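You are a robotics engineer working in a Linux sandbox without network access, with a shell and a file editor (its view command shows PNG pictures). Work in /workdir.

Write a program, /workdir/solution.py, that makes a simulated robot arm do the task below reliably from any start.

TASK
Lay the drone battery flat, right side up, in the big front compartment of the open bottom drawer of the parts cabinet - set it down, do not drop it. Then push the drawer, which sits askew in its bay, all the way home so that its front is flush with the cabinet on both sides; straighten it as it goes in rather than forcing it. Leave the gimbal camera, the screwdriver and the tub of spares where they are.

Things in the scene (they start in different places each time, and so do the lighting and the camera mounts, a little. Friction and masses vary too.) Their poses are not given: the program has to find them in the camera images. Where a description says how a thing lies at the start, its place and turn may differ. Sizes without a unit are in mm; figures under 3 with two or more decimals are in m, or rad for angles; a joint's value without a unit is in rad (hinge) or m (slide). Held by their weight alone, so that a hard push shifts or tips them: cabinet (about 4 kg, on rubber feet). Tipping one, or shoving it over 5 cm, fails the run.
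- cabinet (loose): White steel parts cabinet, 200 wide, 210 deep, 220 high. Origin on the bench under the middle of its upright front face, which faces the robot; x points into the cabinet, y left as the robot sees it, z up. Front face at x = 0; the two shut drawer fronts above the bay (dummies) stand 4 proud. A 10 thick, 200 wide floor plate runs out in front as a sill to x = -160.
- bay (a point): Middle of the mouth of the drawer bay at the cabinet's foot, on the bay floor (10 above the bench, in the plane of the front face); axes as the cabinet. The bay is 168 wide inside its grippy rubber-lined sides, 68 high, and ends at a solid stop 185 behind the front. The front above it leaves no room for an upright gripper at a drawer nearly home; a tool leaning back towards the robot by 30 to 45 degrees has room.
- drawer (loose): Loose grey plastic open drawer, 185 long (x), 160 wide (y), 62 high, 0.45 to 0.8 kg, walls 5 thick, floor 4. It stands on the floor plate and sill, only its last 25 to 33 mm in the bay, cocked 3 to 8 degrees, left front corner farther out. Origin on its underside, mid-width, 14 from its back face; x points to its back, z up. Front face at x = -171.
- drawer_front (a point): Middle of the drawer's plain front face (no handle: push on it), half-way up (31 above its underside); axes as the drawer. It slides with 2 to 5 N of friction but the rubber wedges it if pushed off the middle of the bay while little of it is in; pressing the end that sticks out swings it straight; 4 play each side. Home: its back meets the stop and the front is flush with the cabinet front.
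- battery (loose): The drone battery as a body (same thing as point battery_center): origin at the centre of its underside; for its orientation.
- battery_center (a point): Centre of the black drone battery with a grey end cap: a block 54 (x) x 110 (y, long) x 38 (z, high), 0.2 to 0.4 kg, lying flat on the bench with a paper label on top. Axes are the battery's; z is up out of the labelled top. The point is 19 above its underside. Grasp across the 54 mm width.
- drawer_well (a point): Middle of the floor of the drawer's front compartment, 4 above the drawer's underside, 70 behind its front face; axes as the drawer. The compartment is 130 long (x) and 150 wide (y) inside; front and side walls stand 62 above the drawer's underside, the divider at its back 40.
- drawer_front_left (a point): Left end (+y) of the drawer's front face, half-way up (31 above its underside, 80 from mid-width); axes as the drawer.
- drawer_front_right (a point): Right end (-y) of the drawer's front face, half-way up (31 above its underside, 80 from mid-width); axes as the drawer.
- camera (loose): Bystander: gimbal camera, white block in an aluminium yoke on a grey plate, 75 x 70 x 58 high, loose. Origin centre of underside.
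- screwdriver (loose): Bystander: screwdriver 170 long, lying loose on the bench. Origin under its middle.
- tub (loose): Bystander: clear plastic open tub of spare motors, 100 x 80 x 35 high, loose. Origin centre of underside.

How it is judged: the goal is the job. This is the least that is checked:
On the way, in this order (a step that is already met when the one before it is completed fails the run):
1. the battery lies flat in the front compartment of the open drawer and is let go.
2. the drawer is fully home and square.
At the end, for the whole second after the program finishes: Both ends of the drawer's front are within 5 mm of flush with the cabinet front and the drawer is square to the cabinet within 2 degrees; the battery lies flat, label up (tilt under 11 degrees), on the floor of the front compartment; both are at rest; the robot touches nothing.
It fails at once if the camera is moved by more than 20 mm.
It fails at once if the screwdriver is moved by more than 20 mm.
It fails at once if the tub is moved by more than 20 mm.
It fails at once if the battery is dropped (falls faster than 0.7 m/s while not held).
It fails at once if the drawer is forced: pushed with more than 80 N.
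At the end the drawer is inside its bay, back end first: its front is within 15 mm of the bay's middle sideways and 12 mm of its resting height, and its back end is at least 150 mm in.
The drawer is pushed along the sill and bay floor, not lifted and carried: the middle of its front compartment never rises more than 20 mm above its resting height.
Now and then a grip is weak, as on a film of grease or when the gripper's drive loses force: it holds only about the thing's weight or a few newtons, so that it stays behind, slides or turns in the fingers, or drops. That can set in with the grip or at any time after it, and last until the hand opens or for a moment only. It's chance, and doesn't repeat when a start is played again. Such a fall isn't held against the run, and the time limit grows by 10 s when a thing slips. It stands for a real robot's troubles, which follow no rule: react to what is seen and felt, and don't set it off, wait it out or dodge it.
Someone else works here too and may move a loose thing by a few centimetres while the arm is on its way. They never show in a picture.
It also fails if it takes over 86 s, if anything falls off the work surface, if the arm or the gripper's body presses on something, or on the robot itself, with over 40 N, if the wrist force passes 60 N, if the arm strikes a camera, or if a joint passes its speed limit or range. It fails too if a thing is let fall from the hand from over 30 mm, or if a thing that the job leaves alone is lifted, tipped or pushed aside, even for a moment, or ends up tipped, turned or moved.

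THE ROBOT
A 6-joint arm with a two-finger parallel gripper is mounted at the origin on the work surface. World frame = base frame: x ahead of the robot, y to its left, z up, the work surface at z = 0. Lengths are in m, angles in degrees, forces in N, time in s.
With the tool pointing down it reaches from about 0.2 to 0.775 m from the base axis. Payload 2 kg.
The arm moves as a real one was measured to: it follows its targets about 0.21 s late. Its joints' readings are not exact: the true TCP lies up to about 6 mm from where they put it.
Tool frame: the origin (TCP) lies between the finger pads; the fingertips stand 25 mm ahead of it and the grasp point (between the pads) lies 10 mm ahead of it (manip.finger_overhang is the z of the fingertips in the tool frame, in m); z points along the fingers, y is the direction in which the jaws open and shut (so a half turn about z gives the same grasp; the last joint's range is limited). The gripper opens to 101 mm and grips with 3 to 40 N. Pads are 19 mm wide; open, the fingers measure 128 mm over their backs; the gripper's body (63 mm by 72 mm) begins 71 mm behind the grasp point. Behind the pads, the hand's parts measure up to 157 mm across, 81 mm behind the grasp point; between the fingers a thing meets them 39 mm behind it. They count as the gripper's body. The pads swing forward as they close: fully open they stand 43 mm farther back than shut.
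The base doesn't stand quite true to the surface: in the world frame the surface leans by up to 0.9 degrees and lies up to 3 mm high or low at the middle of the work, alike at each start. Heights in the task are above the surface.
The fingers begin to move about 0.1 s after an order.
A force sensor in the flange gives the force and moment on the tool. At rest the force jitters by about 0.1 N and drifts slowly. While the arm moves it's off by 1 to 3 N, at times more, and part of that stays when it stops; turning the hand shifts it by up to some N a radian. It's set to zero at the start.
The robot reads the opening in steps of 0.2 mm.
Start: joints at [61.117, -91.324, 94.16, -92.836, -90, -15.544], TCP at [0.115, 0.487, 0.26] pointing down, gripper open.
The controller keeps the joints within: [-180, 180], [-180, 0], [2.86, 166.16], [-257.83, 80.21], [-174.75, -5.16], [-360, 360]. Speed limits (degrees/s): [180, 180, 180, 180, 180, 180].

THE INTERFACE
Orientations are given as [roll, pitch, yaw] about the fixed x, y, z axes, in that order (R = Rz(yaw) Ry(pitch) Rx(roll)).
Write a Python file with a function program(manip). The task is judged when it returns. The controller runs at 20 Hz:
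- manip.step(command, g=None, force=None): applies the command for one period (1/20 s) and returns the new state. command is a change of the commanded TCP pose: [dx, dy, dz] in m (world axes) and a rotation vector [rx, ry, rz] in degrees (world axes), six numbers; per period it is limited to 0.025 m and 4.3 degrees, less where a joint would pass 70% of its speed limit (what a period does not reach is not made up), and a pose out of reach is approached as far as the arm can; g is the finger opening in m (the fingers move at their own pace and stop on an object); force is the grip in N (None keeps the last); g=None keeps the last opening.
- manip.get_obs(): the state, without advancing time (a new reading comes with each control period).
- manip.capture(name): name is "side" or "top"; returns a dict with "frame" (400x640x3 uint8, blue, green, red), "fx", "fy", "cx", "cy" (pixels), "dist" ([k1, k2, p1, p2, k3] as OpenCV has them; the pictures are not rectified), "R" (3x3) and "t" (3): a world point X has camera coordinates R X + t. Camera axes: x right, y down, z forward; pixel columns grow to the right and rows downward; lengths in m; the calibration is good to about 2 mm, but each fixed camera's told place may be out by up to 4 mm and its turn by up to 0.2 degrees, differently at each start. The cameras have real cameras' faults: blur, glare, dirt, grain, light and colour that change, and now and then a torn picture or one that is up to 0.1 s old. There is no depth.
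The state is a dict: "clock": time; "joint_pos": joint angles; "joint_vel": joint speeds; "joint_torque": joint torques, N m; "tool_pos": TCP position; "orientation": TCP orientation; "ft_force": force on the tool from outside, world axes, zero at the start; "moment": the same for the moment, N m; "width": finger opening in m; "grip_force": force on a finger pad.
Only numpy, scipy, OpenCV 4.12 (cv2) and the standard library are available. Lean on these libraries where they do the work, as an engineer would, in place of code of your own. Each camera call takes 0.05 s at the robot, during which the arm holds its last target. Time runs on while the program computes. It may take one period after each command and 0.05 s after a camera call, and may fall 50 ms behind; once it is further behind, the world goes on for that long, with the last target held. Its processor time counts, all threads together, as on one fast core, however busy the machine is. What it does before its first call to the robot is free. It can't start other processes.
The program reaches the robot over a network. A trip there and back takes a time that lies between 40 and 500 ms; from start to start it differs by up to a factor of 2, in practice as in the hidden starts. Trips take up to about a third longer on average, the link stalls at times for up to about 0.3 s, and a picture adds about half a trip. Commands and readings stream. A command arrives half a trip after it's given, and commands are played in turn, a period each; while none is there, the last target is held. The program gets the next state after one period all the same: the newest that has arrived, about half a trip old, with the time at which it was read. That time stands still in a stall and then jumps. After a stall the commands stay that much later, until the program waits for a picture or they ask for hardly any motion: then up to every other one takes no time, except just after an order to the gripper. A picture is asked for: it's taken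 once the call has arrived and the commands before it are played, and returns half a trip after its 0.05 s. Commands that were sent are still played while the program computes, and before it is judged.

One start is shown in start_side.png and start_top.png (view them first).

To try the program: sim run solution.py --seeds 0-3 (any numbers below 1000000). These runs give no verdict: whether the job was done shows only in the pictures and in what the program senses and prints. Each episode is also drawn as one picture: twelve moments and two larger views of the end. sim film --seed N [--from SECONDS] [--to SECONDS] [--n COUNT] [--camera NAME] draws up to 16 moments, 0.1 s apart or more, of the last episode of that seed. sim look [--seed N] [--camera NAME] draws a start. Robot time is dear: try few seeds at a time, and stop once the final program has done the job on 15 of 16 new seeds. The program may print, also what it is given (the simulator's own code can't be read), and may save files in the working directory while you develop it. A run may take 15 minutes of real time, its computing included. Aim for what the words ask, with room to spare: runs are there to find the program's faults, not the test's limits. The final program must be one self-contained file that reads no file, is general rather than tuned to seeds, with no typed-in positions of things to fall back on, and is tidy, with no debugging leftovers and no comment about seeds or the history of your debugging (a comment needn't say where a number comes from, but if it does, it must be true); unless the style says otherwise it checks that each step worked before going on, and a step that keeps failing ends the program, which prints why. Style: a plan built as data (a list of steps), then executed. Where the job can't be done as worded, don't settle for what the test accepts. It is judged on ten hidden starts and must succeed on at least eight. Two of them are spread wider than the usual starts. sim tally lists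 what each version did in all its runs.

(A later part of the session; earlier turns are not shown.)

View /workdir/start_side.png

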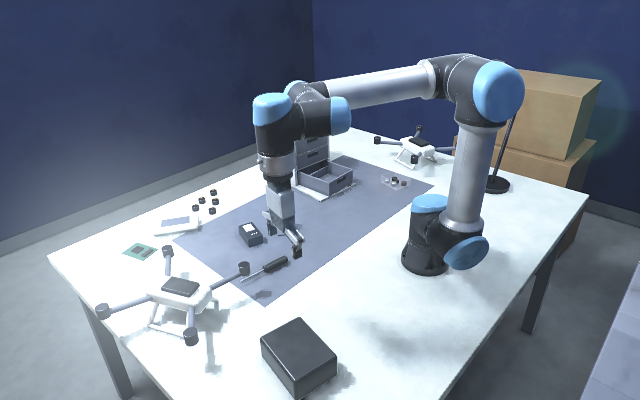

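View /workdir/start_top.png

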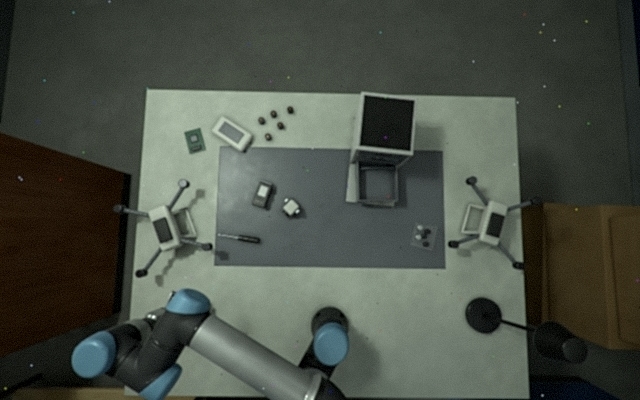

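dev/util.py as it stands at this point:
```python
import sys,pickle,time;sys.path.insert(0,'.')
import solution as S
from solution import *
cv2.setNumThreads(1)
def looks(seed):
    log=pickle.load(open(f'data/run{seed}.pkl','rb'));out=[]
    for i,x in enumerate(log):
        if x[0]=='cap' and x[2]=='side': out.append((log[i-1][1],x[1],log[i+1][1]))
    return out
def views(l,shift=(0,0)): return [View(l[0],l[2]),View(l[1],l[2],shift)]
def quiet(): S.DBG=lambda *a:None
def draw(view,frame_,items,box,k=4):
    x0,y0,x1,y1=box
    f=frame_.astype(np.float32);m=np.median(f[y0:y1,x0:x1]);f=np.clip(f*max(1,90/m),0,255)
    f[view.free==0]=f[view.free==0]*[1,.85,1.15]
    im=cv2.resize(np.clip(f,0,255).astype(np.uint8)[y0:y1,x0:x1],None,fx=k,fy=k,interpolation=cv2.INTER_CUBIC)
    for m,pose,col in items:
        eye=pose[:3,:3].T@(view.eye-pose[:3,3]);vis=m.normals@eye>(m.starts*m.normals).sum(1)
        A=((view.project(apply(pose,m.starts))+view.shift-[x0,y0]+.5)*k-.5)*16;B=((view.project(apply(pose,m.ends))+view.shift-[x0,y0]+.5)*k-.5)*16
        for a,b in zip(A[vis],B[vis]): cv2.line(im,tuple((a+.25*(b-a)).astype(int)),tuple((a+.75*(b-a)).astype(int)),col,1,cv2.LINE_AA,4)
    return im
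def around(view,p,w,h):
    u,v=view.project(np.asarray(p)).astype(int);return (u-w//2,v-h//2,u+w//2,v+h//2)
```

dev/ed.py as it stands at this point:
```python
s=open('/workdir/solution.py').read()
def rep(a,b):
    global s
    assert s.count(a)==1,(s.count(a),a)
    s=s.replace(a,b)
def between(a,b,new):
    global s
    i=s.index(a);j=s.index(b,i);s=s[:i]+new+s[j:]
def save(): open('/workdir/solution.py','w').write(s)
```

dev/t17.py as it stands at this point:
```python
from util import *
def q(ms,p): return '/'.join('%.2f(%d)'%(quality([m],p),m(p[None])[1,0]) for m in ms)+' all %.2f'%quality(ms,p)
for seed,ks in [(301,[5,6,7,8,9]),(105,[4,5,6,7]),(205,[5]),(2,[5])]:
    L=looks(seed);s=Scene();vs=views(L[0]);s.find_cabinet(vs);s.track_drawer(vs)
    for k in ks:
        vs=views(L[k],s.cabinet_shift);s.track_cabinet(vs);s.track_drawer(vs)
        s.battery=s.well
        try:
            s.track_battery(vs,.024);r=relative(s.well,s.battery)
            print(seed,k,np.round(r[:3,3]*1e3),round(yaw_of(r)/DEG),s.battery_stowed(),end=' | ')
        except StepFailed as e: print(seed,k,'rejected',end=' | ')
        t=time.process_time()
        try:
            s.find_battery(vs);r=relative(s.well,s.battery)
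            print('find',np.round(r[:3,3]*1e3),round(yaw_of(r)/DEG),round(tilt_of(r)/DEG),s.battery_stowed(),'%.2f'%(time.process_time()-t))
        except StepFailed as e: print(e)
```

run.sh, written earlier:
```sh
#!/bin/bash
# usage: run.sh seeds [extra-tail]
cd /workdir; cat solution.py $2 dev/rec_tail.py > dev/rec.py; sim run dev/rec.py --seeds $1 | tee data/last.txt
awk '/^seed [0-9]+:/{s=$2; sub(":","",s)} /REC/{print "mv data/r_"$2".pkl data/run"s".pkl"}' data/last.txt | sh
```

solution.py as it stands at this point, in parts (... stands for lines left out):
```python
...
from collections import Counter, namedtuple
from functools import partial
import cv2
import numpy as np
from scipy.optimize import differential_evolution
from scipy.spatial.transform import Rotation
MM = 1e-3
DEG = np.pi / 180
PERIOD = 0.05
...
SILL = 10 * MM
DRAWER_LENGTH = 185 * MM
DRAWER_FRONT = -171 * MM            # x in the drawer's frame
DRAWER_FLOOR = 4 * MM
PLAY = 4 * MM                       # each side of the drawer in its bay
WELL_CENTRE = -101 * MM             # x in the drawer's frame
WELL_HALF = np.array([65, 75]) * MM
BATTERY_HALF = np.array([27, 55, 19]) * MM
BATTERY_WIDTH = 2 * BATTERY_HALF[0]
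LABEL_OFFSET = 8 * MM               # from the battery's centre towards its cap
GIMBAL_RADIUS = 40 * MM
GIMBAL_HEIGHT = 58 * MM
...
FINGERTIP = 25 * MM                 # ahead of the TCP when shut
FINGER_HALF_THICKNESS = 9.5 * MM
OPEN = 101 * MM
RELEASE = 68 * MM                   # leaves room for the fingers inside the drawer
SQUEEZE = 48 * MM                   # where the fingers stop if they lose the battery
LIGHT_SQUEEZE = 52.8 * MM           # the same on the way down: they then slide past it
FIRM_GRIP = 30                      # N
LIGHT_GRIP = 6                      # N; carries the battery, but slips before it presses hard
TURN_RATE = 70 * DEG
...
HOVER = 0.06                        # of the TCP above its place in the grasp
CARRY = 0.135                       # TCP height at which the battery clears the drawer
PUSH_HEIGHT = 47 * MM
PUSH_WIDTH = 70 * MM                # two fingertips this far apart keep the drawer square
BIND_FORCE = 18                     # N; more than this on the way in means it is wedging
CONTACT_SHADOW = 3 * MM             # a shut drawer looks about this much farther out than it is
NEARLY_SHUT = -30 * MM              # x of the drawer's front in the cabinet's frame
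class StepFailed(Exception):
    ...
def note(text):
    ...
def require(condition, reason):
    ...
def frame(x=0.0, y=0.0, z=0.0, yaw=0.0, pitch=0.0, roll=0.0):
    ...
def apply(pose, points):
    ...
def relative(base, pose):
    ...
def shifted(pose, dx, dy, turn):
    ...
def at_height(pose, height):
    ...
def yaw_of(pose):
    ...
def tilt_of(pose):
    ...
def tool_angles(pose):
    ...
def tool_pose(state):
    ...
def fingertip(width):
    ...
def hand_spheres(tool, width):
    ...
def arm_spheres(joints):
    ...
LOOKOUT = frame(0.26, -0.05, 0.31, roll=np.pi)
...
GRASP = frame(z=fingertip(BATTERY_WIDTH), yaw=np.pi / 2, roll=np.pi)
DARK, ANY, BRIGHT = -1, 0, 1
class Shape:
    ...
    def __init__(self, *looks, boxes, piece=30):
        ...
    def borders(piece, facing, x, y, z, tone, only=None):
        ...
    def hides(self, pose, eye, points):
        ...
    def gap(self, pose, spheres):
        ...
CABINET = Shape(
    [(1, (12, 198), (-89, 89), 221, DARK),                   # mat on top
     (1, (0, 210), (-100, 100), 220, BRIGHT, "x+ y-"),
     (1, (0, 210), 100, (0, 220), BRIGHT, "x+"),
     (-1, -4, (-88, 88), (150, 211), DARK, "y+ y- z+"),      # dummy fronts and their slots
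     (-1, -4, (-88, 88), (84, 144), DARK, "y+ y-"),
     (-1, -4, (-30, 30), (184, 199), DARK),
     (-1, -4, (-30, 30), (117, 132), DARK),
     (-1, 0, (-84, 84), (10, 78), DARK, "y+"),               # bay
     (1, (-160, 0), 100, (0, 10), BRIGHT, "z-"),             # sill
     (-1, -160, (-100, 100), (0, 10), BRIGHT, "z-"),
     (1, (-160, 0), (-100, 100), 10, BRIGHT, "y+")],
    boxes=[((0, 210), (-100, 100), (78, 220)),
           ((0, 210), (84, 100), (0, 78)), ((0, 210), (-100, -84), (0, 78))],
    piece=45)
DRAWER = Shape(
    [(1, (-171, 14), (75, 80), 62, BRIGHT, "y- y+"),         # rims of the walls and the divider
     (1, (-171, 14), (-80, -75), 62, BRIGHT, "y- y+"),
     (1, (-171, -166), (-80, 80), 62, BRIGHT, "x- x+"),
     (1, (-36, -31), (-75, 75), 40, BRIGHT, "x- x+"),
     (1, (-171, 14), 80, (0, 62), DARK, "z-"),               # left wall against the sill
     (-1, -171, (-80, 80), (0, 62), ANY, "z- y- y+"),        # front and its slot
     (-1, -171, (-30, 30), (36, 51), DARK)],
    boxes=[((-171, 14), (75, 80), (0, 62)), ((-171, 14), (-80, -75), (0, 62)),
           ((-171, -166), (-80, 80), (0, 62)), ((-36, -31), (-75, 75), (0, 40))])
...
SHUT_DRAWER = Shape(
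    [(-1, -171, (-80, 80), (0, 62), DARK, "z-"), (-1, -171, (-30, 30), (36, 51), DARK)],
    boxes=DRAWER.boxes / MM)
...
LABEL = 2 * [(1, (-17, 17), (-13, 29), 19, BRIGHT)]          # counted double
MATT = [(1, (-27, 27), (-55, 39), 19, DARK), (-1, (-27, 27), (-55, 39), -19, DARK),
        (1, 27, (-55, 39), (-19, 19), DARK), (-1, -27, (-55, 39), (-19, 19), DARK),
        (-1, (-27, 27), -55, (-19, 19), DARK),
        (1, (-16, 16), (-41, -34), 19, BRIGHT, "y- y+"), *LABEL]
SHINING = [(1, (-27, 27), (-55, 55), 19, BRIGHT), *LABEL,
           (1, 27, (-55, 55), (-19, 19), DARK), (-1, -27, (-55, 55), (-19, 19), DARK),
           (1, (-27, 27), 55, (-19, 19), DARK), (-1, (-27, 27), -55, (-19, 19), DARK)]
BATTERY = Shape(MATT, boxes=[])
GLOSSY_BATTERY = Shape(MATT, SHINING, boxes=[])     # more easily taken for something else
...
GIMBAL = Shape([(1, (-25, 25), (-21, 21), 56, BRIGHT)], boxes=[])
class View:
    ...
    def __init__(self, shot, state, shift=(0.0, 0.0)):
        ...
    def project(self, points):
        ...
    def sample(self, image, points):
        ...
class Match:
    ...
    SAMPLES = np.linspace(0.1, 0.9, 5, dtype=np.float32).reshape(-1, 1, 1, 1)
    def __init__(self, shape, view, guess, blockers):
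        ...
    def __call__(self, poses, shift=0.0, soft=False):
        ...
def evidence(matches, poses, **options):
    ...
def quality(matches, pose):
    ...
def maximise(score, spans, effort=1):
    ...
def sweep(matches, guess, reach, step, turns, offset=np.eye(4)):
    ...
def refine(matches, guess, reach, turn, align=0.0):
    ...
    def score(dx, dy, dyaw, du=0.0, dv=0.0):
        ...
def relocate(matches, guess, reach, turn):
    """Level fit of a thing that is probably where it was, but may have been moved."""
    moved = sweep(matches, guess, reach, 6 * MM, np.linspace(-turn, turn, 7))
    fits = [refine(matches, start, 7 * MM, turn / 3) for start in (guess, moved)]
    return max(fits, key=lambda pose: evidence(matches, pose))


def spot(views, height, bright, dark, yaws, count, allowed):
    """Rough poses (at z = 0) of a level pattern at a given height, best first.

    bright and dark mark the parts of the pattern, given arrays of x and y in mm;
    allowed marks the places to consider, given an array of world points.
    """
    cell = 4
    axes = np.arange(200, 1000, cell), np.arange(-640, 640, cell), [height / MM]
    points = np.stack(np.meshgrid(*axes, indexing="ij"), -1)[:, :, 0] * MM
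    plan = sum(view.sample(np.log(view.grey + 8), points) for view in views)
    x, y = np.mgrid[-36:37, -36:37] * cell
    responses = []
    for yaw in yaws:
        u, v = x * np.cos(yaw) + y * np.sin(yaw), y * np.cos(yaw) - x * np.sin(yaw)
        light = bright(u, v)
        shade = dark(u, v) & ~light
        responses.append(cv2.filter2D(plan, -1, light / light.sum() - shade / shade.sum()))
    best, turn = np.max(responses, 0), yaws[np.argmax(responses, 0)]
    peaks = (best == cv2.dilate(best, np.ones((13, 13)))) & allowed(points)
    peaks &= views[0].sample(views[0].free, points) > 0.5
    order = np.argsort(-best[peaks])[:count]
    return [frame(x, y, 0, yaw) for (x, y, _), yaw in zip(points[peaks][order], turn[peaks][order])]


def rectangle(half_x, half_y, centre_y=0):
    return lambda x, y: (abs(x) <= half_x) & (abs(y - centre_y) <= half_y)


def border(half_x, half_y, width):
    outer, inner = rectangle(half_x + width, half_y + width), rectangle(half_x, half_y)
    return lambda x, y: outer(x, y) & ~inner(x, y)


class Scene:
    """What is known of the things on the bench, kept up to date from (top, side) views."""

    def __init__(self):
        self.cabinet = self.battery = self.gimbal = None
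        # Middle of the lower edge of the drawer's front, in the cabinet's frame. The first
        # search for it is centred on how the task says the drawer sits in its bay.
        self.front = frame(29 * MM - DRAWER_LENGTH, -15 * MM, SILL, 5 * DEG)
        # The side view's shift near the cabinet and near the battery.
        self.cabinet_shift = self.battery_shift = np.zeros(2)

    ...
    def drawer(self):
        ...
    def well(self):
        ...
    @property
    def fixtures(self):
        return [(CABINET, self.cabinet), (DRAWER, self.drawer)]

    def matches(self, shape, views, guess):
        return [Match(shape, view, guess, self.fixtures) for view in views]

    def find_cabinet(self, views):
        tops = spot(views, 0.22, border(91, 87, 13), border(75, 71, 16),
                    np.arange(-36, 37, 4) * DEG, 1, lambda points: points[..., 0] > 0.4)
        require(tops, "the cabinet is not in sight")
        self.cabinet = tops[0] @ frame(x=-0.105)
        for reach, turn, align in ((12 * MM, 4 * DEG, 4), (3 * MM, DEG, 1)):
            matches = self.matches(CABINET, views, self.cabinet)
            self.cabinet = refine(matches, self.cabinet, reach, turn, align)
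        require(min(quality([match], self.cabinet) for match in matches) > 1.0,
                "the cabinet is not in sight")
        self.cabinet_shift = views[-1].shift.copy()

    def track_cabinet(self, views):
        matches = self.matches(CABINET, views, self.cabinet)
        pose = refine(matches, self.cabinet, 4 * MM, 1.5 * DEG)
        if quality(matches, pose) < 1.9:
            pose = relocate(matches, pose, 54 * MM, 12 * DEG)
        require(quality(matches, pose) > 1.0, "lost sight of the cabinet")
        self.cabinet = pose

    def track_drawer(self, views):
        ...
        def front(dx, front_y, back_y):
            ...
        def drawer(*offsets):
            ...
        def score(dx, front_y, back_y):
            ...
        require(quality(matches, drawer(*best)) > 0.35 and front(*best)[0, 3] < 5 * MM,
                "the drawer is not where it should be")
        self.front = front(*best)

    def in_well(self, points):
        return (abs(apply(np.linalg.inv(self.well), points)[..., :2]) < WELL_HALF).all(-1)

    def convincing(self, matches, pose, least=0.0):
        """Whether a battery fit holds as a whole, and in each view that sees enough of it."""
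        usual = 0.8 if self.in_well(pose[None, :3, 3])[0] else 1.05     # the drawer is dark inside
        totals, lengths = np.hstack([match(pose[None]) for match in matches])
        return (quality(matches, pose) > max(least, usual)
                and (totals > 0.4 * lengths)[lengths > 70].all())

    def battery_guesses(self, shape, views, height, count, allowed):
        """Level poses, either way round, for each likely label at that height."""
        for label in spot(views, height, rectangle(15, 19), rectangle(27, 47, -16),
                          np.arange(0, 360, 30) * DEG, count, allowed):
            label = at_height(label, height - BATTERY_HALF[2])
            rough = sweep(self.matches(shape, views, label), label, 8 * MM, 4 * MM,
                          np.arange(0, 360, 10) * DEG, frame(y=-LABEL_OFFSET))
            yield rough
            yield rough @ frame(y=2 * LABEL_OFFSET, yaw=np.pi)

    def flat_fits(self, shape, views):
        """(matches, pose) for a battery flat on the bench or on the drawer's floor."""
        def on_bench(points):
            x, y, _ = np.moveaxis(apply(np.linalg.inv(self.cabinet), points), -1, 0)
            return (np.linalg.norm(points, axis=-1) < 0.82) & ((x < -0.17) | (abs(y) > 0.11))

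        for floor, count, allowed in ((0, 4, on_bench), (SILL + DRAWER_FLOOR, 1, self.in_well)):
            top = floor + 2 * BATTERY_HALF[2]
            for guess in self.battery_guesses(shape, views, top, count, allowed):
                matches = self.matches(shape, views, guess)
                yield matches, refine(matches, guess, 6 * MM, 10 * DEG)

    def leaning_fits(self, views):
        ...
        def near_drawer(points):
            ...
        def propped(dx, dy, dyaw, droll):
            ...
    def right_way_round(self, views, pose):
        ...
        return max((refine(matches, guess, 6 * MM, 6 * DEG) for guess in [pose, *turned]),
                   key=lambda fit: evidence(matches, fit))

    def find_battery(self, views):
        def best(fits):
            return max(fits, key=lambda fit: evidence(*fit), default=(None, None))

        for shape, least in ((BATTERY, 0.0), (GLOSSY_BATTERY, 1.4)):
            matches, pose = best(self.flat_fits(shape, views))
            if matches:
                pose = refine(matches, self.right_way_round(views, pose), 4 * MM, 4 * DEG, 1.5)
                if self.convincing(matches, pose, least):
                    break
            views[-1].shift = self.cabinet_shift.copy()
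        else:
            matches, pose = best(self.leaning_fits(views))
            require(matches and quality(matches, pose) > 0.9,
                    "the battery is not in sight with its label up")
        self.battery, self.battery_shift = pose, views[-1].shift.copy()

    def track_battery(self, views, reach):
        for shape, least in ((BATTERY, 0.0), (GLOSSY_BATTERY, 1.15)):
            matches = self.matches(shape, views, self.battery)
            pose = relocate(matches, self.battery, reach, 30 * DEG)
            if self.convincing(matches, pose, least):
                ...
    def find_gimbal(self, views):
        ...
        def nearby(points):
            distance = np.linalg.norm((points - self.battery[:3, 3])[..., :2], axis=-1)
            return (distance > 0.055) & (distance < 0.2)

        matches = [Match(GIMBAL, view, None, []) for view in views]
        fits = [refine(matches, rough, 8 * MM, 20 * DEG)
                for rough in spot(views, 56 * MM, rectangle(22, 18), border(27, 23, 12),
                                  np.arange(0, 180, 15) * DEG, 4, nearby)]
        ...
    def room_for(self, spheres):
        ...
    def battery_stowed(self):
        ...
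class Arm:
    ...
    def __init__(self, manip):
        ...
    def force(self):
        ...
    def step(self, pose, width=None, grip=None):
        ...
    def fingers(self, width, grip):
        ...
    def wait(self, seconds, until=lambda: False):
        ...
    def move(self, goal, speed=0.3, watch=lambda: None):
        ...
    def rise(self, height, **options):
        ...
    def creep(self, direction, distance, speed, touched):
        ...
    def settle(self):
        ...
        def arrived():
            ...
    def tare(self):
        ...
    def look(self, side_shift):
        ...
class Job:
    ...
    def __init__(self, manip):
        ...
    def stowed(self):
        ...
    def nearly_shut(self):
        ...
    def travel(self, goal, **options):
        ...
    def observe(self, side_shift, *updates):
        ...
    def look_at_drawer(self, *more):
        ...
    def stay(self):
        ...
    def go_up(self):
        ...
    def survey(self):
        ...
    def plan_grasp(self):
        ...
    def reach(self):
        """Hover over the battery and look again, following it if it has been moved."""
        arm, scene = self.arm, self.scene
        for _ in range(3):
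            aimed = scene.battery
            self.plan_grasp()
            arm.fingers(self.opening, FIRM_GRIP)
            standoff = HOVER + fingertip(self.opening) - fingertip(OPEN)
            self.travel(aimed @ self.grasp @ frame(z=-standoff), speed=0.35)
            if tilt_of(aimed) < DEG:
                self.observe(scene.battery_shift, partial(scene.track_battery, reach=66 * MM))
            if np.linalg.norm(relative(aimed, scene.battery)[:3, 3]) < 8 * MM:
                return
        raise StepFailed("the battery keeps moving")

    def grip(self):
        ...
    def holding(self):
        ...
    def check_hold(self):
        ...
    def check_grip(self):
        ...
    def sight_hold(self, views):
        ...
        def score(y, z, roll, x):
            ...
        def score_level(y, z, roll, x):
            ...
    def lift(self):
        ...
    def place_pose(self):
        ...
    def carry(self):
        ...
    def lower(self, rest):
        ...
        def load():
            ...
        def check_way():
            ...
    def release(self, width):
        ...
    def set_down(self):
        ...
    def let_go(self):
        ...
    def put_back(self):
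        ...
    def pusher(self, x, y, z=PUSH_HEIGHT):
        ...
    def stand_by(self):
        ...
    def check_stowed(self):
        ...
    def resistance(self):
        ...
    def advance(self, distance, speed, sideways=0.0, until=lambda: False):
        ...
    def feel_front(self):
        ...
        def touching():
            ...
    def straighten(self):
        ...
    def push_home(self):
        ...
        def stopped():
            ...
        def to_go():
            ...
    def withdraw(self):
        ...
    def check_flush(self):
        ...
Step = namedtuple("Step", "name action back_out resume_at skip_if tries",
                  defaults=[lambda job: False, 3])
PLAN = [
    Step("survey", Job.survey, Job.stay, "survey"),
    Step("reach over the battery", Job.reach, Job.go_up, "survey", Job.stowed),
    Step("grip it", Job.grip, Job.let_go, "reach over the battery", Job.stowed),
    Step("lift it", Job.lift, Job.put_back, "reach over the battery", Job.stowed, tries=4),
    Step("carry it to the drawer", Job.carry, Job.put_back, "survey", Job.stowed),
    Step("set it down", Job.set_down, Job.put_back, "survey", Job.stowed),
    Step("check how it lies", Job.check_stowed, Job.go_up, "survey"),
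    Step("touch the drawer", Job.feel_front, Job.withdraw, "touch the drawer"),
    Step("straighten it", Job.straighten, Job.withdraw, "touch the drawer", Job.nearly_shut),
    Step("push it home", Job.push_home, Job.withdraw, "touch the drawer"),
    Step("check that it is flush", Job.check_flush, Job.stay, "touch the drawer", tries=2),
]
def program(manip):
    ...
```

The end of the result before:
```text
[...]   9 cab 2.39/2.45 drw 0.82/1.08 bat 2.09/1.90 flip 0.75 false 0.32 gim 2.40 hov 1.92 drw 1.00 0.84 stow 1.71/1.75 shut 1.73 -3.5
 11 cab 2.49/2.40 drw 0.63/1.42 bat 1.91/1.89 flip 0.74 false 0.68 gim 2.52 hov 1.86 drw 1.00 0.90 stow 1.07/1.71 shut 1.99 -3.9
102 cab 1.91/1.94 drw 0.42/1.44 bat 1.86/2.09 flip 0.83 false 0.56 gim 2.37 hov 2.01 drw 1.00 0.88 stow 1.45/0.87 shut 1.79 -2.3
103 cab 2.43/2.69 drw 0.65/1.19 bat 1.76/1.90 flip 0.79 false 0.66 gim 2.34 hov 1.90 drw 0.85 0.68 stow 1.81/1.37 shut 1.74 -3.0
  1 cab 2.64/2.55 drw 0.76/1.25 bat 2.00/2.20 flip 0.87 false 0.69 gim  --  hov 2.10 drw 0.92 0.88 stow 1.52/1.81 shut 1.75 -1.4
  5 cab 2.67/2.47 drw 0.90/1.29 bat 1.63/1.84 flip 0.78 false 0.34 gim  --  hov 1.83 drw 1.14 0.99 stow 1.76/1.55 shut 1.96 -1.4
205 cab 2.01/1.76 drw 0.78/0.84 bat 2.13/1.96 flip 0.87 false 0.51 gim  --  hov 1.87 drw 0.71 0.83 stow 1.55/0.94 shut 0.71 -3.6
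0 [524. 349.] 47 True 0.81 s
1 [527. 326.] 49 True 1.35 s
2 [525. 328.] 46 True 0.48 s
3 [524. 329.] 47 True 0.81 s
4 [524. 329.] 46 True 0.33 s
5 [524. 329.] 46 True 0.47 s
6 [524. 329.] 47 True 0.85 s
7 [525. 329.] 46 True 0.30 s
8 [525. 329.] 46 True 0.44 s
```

```bash
cd /workdir; cat > dev/t23.py <<'E'
from util import *
T=[]
for seed in map(int,sys.argv[1:]):
    L=looks(seed);s=Scene();vs=views(L[0]);s.find_cabinet(vs);s.track_drawer(vs);s.find_battery(vs);s.find_gimbal(vs)
    def nearby(points):
        distance = np.linalg.norm((points - s.battery[:3, 3])[..., :2], axis=-1)
        return (distance > 0.055) & (distance < 0.3)
    ms=[Match(GIMBAL,v,None,[]) for v in vs]
    fits=[refine(ms,r,.008,20*DEG) for r in spot(vs,.056,rectangle(22,18),border(27,23,12),np.arange(0,180,15)*DEG,4,nearby)]
    print(seed,s.gimbal is not None,'  '.join('%3d mm %.2f (%.2f/%.2f)'%(np.linalg.norm((p-s.battery)[:2,3])*1e3,quality(ms,p),quality(ms[:1],p),quality(ms[1:],p)) for p in fits))
E
python3 dev/t23.py 510 528 531 502 301 4 8 1 5 205 203 2 7
```

```text
510 False 213 mm 1.55 (1.48/0.21)  216 mm 1.10 (0.91/0.19)  291 mm 0.80 (0.11/0.69)  245 mm 0.73 (0.73/0.00)
528 False 215 mm 1.92 (0.90/1.15)  157 mm 0.83 (-0.02/0.89)  275 mm 0.68 (-0.06/0.74)  206 mm 0.71 (0.01/0.82)
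531 False 245 mm 2.15 (1.58/0.74)  250 mm 1.24 (1.15/0.11)  266 mm 0.74 (0.72/0.02)  278 mm 0.79 (0.70/0.11)
502 True 121 mm 2.43 (1.64/1.07)  221 mm 1.29 (0.75/0.55)  293 mm 1.02 (0.68/0.34)  251 mm 0.92 (0.33/0.74)
301 False 218 mm 1.98 (1.50/0.69)  239 mm 1.04 (0.49/0.56)  249 mm 1.04 (0.77/0.54)  179 mm 0.97 (0.30/0.71)
4 False 214 mm 2.55 (1.47/1.30)  288 mm 0.80 (0.23/0.61)  260 mm 0.76 (0.44/0.51)  297 mm 1.06 (0.33/0.82)
8 False 204 mm 2.42 (1.55/1.09)  235 mm 1.21 (0.64/0.59)  241 mm 1.33 (0.78/0.55)  276 mm 1.15 (0.68/0.47)
1 False 243 mm 2.60 (1.50/1.35)  275 mm 0.76 (0.61/0.17)  211 mm 0.96 (0.88/0.08)  298 mm 0.40 (0.40/0.00)
5 False 255 mm 2.42 (1.67/0.97)  128 mm 1.08 (0.52/0.56)  149 mm 1.14 (0.62/0.52)  201 mm 1.12 (0.34/0.78)
205 False 257 mm 2.23 (1.43/1.06)  235 mm 0.52 (0.52/-0.01)  286 mm 0.63 (0.13/0.54)  217 mm 0.43 (0.18/0.30)
203 True  99 mm 2.67 (1.53/1.55)  241 mm 1.07 (0.42/0.81)  185 mm 1.38 (0.77/0.62)  239 mm 1.24 (0.64/0.88)
2 True 150 mm 2.41 (1.44/1.24)  192 mm 1.19 (0.69/0.77)  232 mm 0.48 (0.46/0.13)  190 mm 1.37 (0.96/0.46)
7 True 198 mm 2.19 (1.41/0.97)  266 mm 1.29 (1.13/0.19)  280 mm 0.98 (0.92/0.06)  211 mm 1.20 (0.15/1.10)
```

```bash
cd /workdir && awk 'length>100' solution.py; dev/run.sh 301,502,501,536,508,545 2>&1 | grep -v "drawn\|REC"
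```

```text
seed 301: ran (49.38 s, 2.59 s of it while the program computed)
  peaks (forces smoothed over 0.04 s; joint_speed as a share of its limit): {'wrist_N': 20.5, 'joint_speed': 0.52}; upsets: ['battery was moved 23 mm at 5.4 s']
  printed:
      0.0 s: survey
      2.8 s: reach over the battery
      8.6 s: grip it
     11.2 s: lift it
     13.5 s: carry it to the drawer
     19.5 s: set it down
     26.0 s: check how it lies
             the battery lies (3, -1) mm from the middle of the compartment
     29.7 s: touch the drawer
     33.3 s: straighten it
     35.4 s: push it home
     43.9 s: check that it is flush
             the front stands out 0 mm
    Done: the battery lies in the drawer and the drawer is home.
seed 502: ran (50.42 s, 2.62 s of it while the program computed)
  peaks (forces smoothed over 0.04 s; joint_speed as a share of its limit): {'wrist_N': 27.01, 'joint_speed': 0.52}; upsets: ['battery was moved 20 mm at 5.5 s']
  printed:
      0.0 s: survey
      3.0 s: reach over the battery
      9.3 s: grip it
     12.4 s: lift it
     14.9 s: carry it to the drawer
     18.8 s: set it down
     24.2 s: check how it lies
             the battery lies (5, -1) mm from the middle of the compartment
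     28.0 s: touch the drawer
     31.4 s: straighten it
     34.7 s: push it home
     44.7 s: check that it is flush
             the front stands out -1 mm
    Done: the battery lies in the drawer and the drawer is home.
seed 501: ran (14.62 s, 6.42 s of it while the program computed)
  peaks (forces smoothed over 0.04 s; joint_speed as a share of its limit): {'wrist_N': 1.28, 'joint_speed': 0.52}
  printed:
      0.0 s: survey
             failed: the battery is not in sight with its label up
      5.2 s: survey
             failed: the battery is not in sight with its label up
      9.1 s: survey
             failed: the battery is not in sight with its label up
    Giving up: 'survey' failed 3 times; the battery is not in sight with its label up.
seed 536: ran (49.86 s, 2.98 s of it while the program computed)
  peaks (forces smoothed over 0.04 s; joint_speed as a share of its limit): {'wrist_N': 24.62, 'joint_speed': 0.52}; upsets: ['battery was moved 33 mm at 4.9 s']
  printed:
      0.0 s: survey
      2.7 s: reach over the battery
      8.1 s: grip it
     11.0 s: lift it
     13.1 s: carry it to the drawer
     17.6 s: set it down
     24.4 s: check how it lies
             the battery lies (5, 9) mm from the middle of the compartment
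     28.0 s: touch the drawer
     30.8 s: straighten it
     33.1 s: push it home
     44.6 s: check that it is flush
             the front stands out -1 mm
    Done: the battery lies in the drawer and the drawer is home.
seed 508: ran (51.78 s, 2.58 s of it while the program computed)
  peaks (forces smoothed over 0.04 s; joint_speed as a share of its limit): {'wrist_N': 24.62, 'joint_speed': 0.52}; upsets: ['battery was moved 34 mm at 5.4 s']
  printed:
      0.0 s: survey
      2.8 s: reach over the battery
      8.4 s: grip it
     11.1 s: lift it
     13.3 s: carry it to the drawer
     18.1 s: set it down
     25.0 s: check how it lies
             the battery lies (4, -2) mm from the middle of the compartment
     28.6 s: touch the drawer
     32.4 s: straighten it
     35.0 s: push it home
     46.4 s: check that it is flush
             the front stands out -3 mm
    Done: the battery lies in the drawer and the drawer is home.
seed 545: ran (48.06 s, 2.15 s of it while the program computed)
  peaks (forces smoothed over 0.04 s; joint_speed as a share of its limit): {'wrist_N': 18.43, 'joint_speed': 0.52}; upsets: ['battery was moved 21 mm at 5.1 s']
  printed:
      0.0 s: survey
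      2.9 s: reach over the battery
      8.5 s: grip it
     11.3 s: lift it
     13.6 s: carry it to the drawer
     17.8 s: set it down
     24.0 s: check how it lies
             the battery lies (4, -3) mm from the middle of the compartment
     27.8 s: touch the drawer
     31.3 s: straighten it
     33.7 s: push it home
     42.5 s: check that it is flush
             the front stands out 1 mm
    Done: the battery lies in the drawer and the drawer is home.
6 run
```

```bash
cd /workdir && cat > dev/t24.py <<'E'
from util import *
def q(ms,p): return '/'.join('%.2f(%d)'%(quality([m],p),m(p[None])[1,0]) for m in ms)+' all %.2f'%quality(ms,p)
L=looks(501);s=Scene();T=[]
for k in (0,1):
    vs=views(L[k]);s.find_cabinet(vs);s.track_drawer(vs)
    for sh,col in ((BATTERY,(0,255,0)),(GLOSSY_BATTERY,(0,0,255))):
        f=sorted(s.flat_fits(sh,vs),key=lambda f:-evidence(*f))
        for m,p in f[:4]: print(k,np.round(p[:3,3]*1e3),round(yaw_of(p)/DEG),q(m,p))
        m,p=f[0];p=s.right_way_round(vs,p);print('  ->',np.round(p[:3,3]*1e3),round(yaw_of(p)/DEG),q(m,p))
        row=[]
        for v,fr,mm in zip(vs,L[k],m):
            box=around(v,p[:3,3],110,80)
            row+=[draw(v,fr['frame'],[],box,4),draw(v,fr['frame'],[(mm,p,col)],box,4)]
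        T.append(np.hstack(row))
T=T[:2];full=np.hstack([L[0][0]['frame'],L[0][1]['frame']]);T.append(cv2.resize(full,(1760,550)))
cv2.imwrite('pics/a.png',np.vstack(T))
E
python3 dev/t24.py
```

View /workdir/pics/a.png

```text
0 [621. 263.  19.] -132 0.81(241)/0.83(228) all 0.82
0 [631. 257.  19.] 46 0.74(210)/0.63(177) all 0.69
0 [ 352. -503.   19.] -159 0.57(251)/0.00(0) all 0.57
0 [ 461. -263.   33.] -112 0.46(211)/0.33(134) all 0.41
  -> [621. 264.  19.] -133 0.81(241)/0.82(228) all 0.81
0 [632. 257.  19.] 47 1.06(241)/0.88(217) all 0.97
0 [622. 264.  19.] -134 1.07(210)/0.81(229) all 0.94
0 [ 353. -505.   19.] -29 0.84(252)/0.00(0) all 0.84
0 [ 362. -495.   19.] 143 0.79(252)/0.00(0) all 0.79
  -> [621. 264.  19.] -133 0.92(241)/0.82(228) all 0.87
1 [ 455. -261.   33.] -117 0.43(211)/0.33(135) all 0.39
1 [ 356. -487.   19.] -2 0.51(218)/0.00(0) all 0.51
1 [ 466. -265.   33.] 60 0.38(177)/0.44(88) all 0.40
1 [ 356. -474.   19.] 166 0.41(251)/0.00(0) all 0.41
  -> [ 461. -266.   33.] -115 0.37(211)/0.35(134) all 0.36
1 [ 462. -251.   33.] 10 0.70(194)/0.74(85) all 0.71
1 [ 354. -484.   19.] -91 0.87(217)/0.00(0) all 0.87
1 [ 462. -230.   33.] -180 0.79(194)/0.40(82) all 0.67
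1 [ 372. -484.   19.] 89 0.73(217)/0.00(0) all 0.73
  -> [ 460. -257.   33.] 10 0.72(194)/0.58(87) all 0.68
```

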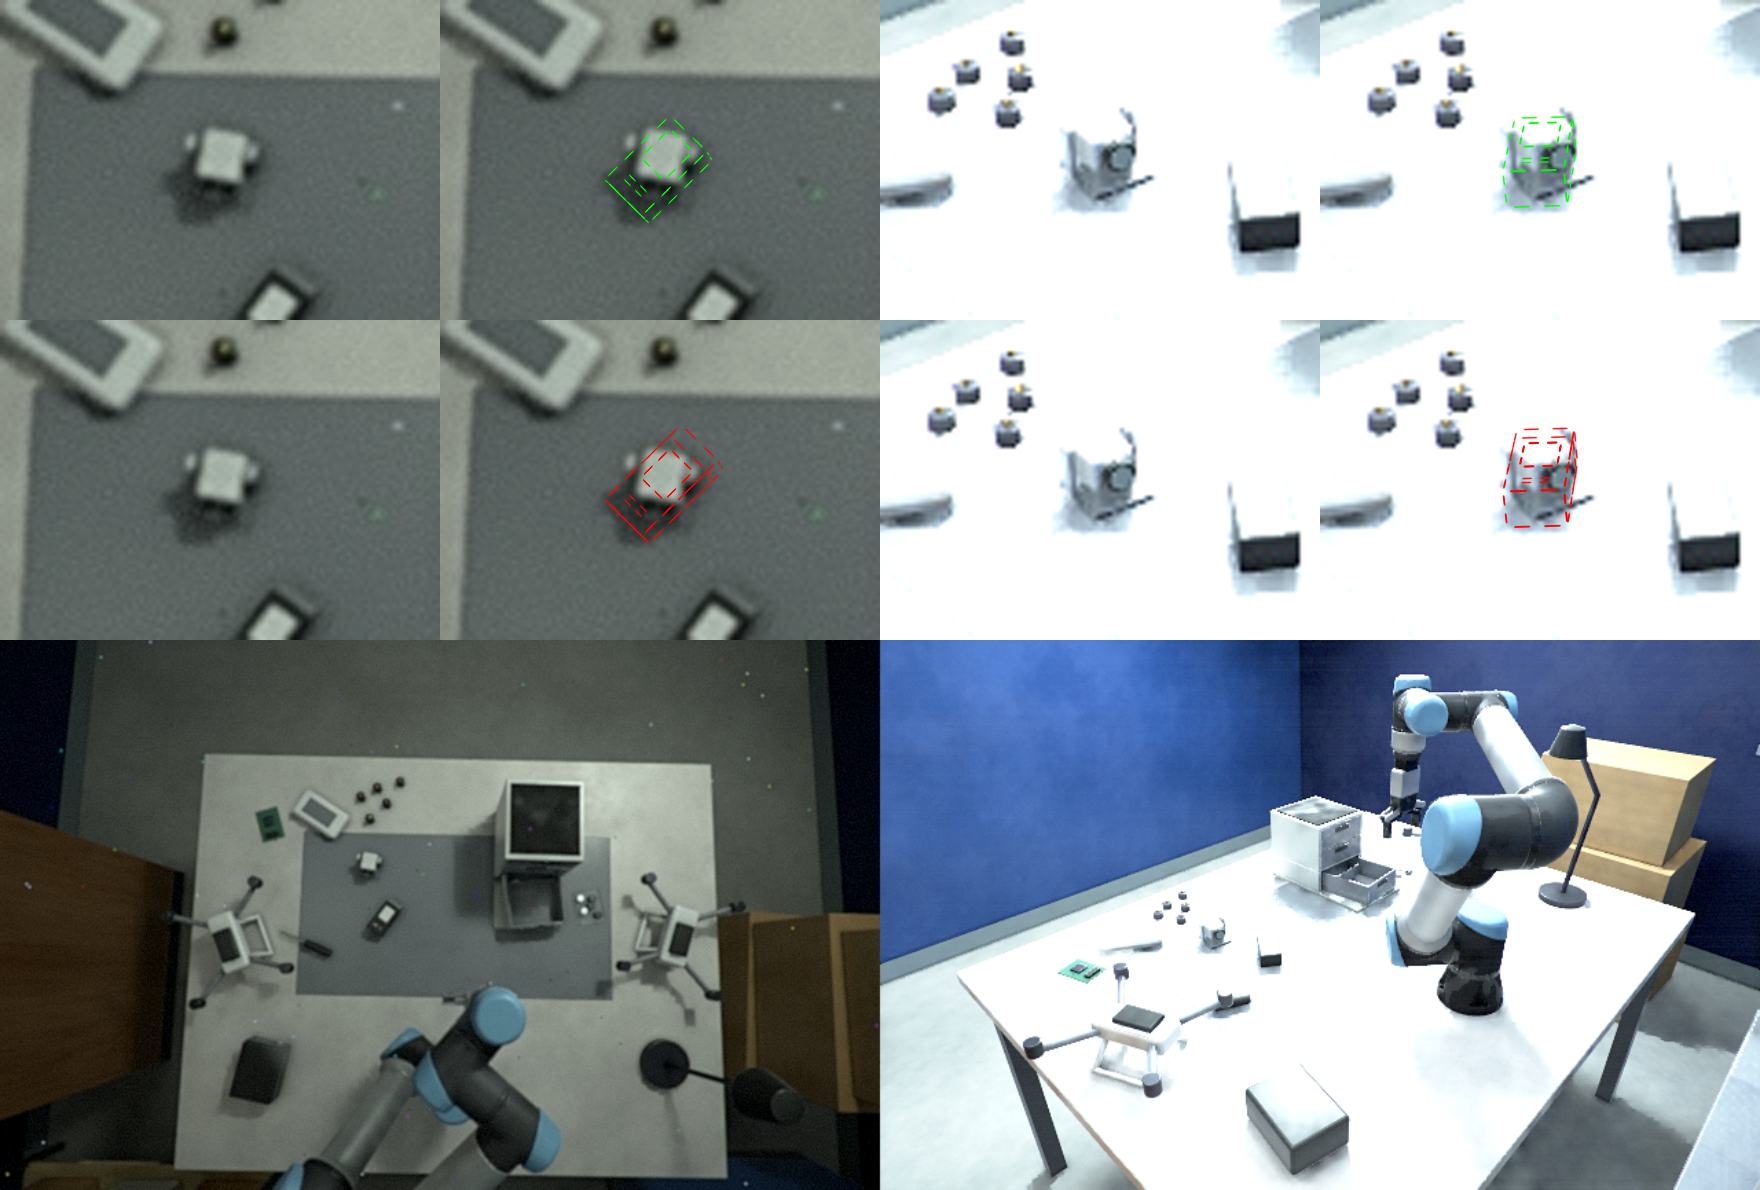

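```bash
cd /workdir && cat > dev/t25.py <<'E'
from util import *
def on_bench(points):
    x, y, _ = np.moveaxis(apply(np.linalg.inv(s.cabinet), points), -1, 0)
    return (np.linalg.norm(points, axis=-1) < 0.82) & ((x < -0.17) | (abs(y) > 0.11))
def q(ms,p): return '/'.join('%.2f(%d)'%(quality([m],p),m(p[None])[1,0]) for m in ms)+' all %.2f'%quality(ms,p)
def cand(vs,n=8): return spot(vs,.038,rectangle(15,19),rectangle(27,47,-16),np.arange(0,360,30)*DEG,n,on_bench)
L=looks(501);s=Scene();vs=views(L[0]);s.find_cabinet(vs);s.track_drawer(vs)
for v in (vs,vs[:1],vs[1:]): print([tuple(np.round(p[:2,3]*1e3).astype(int).tolist()) for p in cand(v)])
for g in s.battery_guesses(BATTERY,vs[:1],.038,2,on_bench):
    for sh in (BATTERY,GLOSSY_BATTERY):
        m=s.matches(sh,vs,g);p=refine(m,g,.006,10*DEG);print(np.round(p[:3,3]*1e3),round(yaw_of(p)/DEG),q(m,p))
print('rank of the true label: both / top / side')
for seed in [2,4,6,7,8,9,11,102,103,1,5,205,203,301,510,528,531,502,536,508,545]:
    L=looks(seed);s=Scene();vs=views(L[0]);s.find_cabinet(vs);s.track_drawer(vs);s.find_battery(vs)
    lab=(s.battery@frame(y=.008))[:2,3]
    print(seed,[next((i for i,p in enumerate(cand(v,20)) if np.linalg.norm(p[:2,3]-lab)<.012),None) for v in (vs,vs[:1],vs[1:])],end='; ')
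E
python3 dev/t25.py
```

```text
[(216, -452), (228, -564), (360, -496), (624, 260), (380, -616), (464, 208), (700, -384), (420, 300)]
[(468, 204), (688, -384), (624, 264), (580, -328), (720, 372), (340, 472), (360, -616), (488, -336)]
[(432, 236), (368, 224), (416, 304), (624, -376), (352, 392), (400, 636), (376, 464), (284, 456)]
[461. 211.  19.] -126 2.03(212)/0.58(239) all 1.26
[460. 209.  19.] -125 1.94(212)/1.00(230) all 1.45
[471. 204.  19.] 51 1.76(211)/0.13(186) all 0.99
[469. 204.  19.] 57 1.69(211)/0.56(230) all 1.11
[ 687. -385.   19.] -40 0.05(103)/0.12(33) all 0.11
[ 690. -385.   19.] -40 0.21(96)/0.13(32) all 0.24
[ 696. -371.   19.] 160 0.08(65)/0.12(3) all 0.20
[ 696. -371.   19.] 160 0.08(65)/0.12(3) all 0.20
rank of the true label: both / top / side
2 [0, 0, 1]; 4 [0, 0, 0]; 6 [0, 0, 0]; 7 [0, 0, 0]; 8 [0, 0, 0]; 9 [0, 0, 0]; 11 [0, 0, 0]; 102 [0, 0, 1]; 103 [0, 0, 0]; 1 [0, 0, 0]; 5 [0, 0, 1]; 205 [2, 0, 2]; 203 [0, 0, 0]; 301 [0, 0, 5]; 510 [0, 0, 3]; 528 [3, None, 0]; 531 [0, 0, 2]; 502 [1, 0, None]; 536 [0, 0, 0]; 508 [1, 1, 5]; 545 [0, 1, 0];
```

```bash
cd /workdir/dev && python3 - <<'E'
from ed import *
between('''def spot(''','''def rectangle(''','''def spot(views, height, bright, dark, yaws, count, allowed):
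    """Rough poses (at z = 0) of a level pattern at a given height.

    They are the best few in all views together, then those in each alone, as glare may blind one.
    bright and dark mark the parts of the pattern, given arrays of x and y in mm;
    allowed marks the places to consider, given an array of world points.
    """
    cell = 4
    axes = np.arange(200, 1000, cell), np.arange(-640, 640, cell), [height / MM]
    points = np.stack(np.meshgrid(*axes, indexing="ij"), -1)[:, :, 0] * MM
    considered = allowed(points) & (views[0].sample(views[0].free, points) > 0.5)
    x, y = np.mgrid[-36:37, -36:37] * cell
    kernels = []
    for yaw in yaws:
        u, v = x * np.cos(yaw) + y * np.sin(yaw), y * np.cos(yaw) - x * np.sin(yaw)
        light = bright(u, v)
        shade = dark(u, v) & ~light
        kernels.append(light / light.sum() - shade / shade.sum())
    plans = [view.sample(np.log(view.grey + 8), points) for view in views]
    alone = np.array([[cv2.filter2D(plan, -1, kernel) for kernel in kernels] for plan in plans])
    poses = []
    for responses in (alone.sum(0), *alone):
        best = responses.max(0)
        peaks = (best == cv2.dilate(best, np.ones((13, 13)))) & considered
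        for index in np.argwhere(peaks)[np.argsort(-best[peaks])[:count]]:
            pose = frame(*points[tuple(index)][:2], 0, yaws[responses[:, *index].argmax()])
            if all(np.linalg.norm((pose - other)[:2, 3]) > 12 * MM for other in poses):
                poses.append(pose)
    return poses


''')
between('''    def find_cabinet(self, views):''','''    def track_cabinet(''','''    def find_cabinet(self, views):
        for top in spot(views, 0.22, border(91, 87, 13), border(75, 71, 16),
                        np.arange(-36, 37, 4) * DEG, 1, lambda points: points[..., 0] > 0.4):
            views[-1].shift = self.cabinet_shift.copy()
            self.cabinet = top @ frame(x=-0.105)
            for reach, turn, align in ((12 * MM, 4 * DEG, 4), (3 * MM, DEG, 1)):
                matches = self.matches(CABINET, views, self.cabinet)
                self.cabinet = refine(matches, self.cabinet, reach, turn, align)
            if min(quality([match], self.cabinet) for match in matches) > 1.0:
                self.cabinet_shift = views[-1].shift.copy()
                return
        raise StepFailed("the cabinet is not in sight")

''')
between('''    def convincing(self''','''    def battery_guesses(''','''    def convincing(self, matches, pose, least=None):
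        """Whether a battery fit holds as a whole, and in each view that sees enough of it."""
        if least is None:
            least = 0.8 if self.in_well(pose[None, :3, 3])[0] else 1.05     # the drawer is dark
        totals, lengths = np.hstack([match(pose[None]) for match in matches])
        return quality(matches, pose) > least and (totals > 0.4 * lengths)[lengths > 70].all()

''')
rep('''((0, 4, on_bench), (SILL''','''((0, 2, on_bench), (SILL''')
rep('''((BATTERY, 0.0), (GLOSSY_BATTERY, 1.4))''','''((BATTERY, None), (GLOSSY_BATTERY, 1.35))''')
rep('''        self.battery, self.battery_shift = pose, views[-1].shift.copy()

    def track_battery(self, views, reach):
        for shape, least in ((BATTERY, 0.0), (GLOSSY_BATTERY, 1.15)):
''','''        self.battery, self.battery_shift = pose, views[-1].shift.copy()
        self.clarity = quality(self.matches(GLOSSY_BATTERY, views[-1:], pose), pose)

    def track_battery(self, views, reach, clarity=np.inf):
        """Fit the battery near where it was. If it showed with little clarity then, less will do."""
        for shape, least in ((BATTERY, None), (GLOSSY_BATTERY, min(0.7 * clarity, 1.15))):
''')
rep('''        self.cabinet = self.battery = self.gimbal = None
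''','''        self.cabinet = self.battery = self.gimbal = None
        self.clarity = None         # quality of the battery's fit in the side view alone
''')
rep('''                self.observe(scene.battery_shift, partial(scene.track_battery, reach=66 * MM))
''','''                self.observe(scene.battery_shift,
                             partial(scene.track_battery, reach=66 * MM, clarity=scene.clarity))
''')
rep('''np.arange(0, 180, 15) * DEG, 4, nearby)''','''np.arange(0, 180, 15) * DEG, 2, nearby)''')
rep('''"""Fit the battery near where it was. If it showed with little clarity then, less will do."""''','''"""Fit the battery near where it was; less will do if it showed poorly even then."""''')
save()
E
cd ..; python3 --version; awk 'length>100' solution.py; cat > dev/t26.py <<'E'
from util import *
def q(ms,p): return '/'.join('%.2f'%quality([m],p) for m in ms)
for seed in [2,4,6,7,8,9,11,102,103,1,5,205,203,301,510,528,531,502,536,508,545,501]:
  L=looks(seed)
  for k in ([0,1,2] if seed==501 else [0]):
    s=Scene();t=time.process_time();vs=views(L[k]);s.find_cabinet(vs);s.track_drawer(vs);s.find_battery(vs);s.find_gimbal(vs);t=time.process_time()-t
    f=sorted(((evidence(m,p),quality(m,p),p) for m,p in s.flat_fits(BATTERY,vs)),key=lambda x:-x[0])
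    false=max(x[1] for x in f if np.linalg.norm((x[2]-s.battery)[:3,3])>.04)
    print(seed,'cab',q(s.matches(CABINET,vs,s.cabinet),s.cabinet),'drw',q(s.matches(DRAWER,vs,s.drawer),s.drawer),'bat',q(s.matches(BATTERY,vs,s.battery),s.battery),'false %.2f n=%d clar %.2f'%(false,len(f),s.clarity),np.round(s.battery[:2,3]*1e3),round(yaw_of(s.battery)/DEG),'gim',None if s.gimbal is None else round(np.linalg.norm((s.gimbal-s.battery)[:2,3])*1e3),'%.2fs'%t)
E
python3 dev/t26.py; python3 dev/t17.py
```

```text
Python 3.13.15
2 cab 2.38/1.71 drw 0.99/1.34 bat 1.62/1.99 false 0.89 n=12 clar 1.99 [538. 399.] 44 gim 150 1.01s
4 cab 2.25/1.95 drw 0.64/0.85 bat 2.00/1.86 false 0.65 n=14 clar 1.86 [388. 231.] -129 gim None 0.93s
6 cab 2.11/1.99 drw 0.46/1.05 bat 1.81/2.18 false 0.65 n=12 clar 2.18 [612. 278.] -6 gim 170 0.99s
7 cab 2.08/2.37 drw 0.83/1.43 bat 1.93/1.70 false 0.71 n=14 clar 1.71 [484. 159.] 162 gim 198 0.99s
8 cab 2.52/2.08 drw 0.64/1.20 bat 1.85/1.80 false 0.74 n=10 clar 1.80 [534. 191.] -88 gim None 0.98s
9 cab 2.39/1.57 drw 0.82/0.74 bat 2.09/1.90 false 0.51 n=12 clar 1.90 [568. 340.] -40 gim 156 0.95s
11 cab 2.49/2.37 drw 0.63/1.39 bat 1.91/1.89 false 0.67 n=12 clar 1.89 [487. 176.] -154 gim 125 0.86s
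102 cab 1.91/1.83 drw 0.42/1.30 bat 1.86/2.09 false 0.55 n=10 clar 2.09 [384. 331.] 15 gim 163 0.86s
103 cab 2.43/2.47 drw 0.65/0.89 bat 1.76/1.90 false 0.80 n=14 clar 1.90 [517. 190.] -74 gim 197 1.05s
1 cab 2.64/2.52 drw 0.76/1.21 bat 2.00/2.20 false 0.66 n=12 clar 2.20 [477. 118.] 34 gim None 0.94s
5 cab 2.67/1.86 drw 0.90/0.99 bat 1.63/1.84 false 0.61 n=12 clar 1.84 [660. 200.] -30 gim None 0.96s
205 cab 2.01/1.69 drw 0.78/0.63 bat 2.13/1.96 false 0.67 n=16 clar 1.69 [426. 140.] 87 gim None 1.07s
203 cab 2.70/2.44 drw 0.78/1.03 bat 1.83/1.86 false 0.74 n=14 clar 1.86 [557. 355.] -22 gim 99 0.93s
301 cab 1.63/1.43 drw 0.31/1.18 bat 1.61/1.70 false 0.79 n=12 clar 1.70 [579. 374.] -119 gim None 0.91s
510 cab 2.17/1.44 drw 0.56/1.05 bat 1.85/1.07 false 0.58 n=16 clar 1.66 [524. 118.] 6 gim None 1.00s
301 5 [ 4. -1. -0.] -4 True | find [ 4. -2. -0.] -4 0 True 1.58
301 6 [ 4. -2.  0.] -2 True | find [ 4. -2.  0.] -2 0 True 1.75
301 7 rejected | the battery is not in sight with its label up
Traceback (most recent call last):
  File "/workdir/dev/t26.py", line 6, in <module>
    s=Scene();t=time.process_time();vs=views(L[k]);s.find_cabinet(vs);s.track_drawer(vs);s.find_battery(vs);s.find_gimbal(vs);t=time.process_time()-t
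                                                                                         ~~~~~~~~~~~~~~^^^^
  File "/workdir/solution.py", line 588, in find_battery
    require(matches and quality(matches, pose) > 0.9,
    ~~~~~~~^^^^^^^^^^^^^^^^^^^^^^^^^^^^^^^^^^^^^^^^^^
  File "/workdir/solution.py", line 64, in require
    raise StepFailed(reason)
solution.StepFailed: the battery is not in sight with its label up
Traceback (most recent call last):
  File "/workdir/dev/t17.py", line 6, in <module>
    vs=views(L[k],s.cabinet_shift);s.track_cabinet(vs);s.track_drawer(vs)
             ~^^^
IndexError: list index out of range
```

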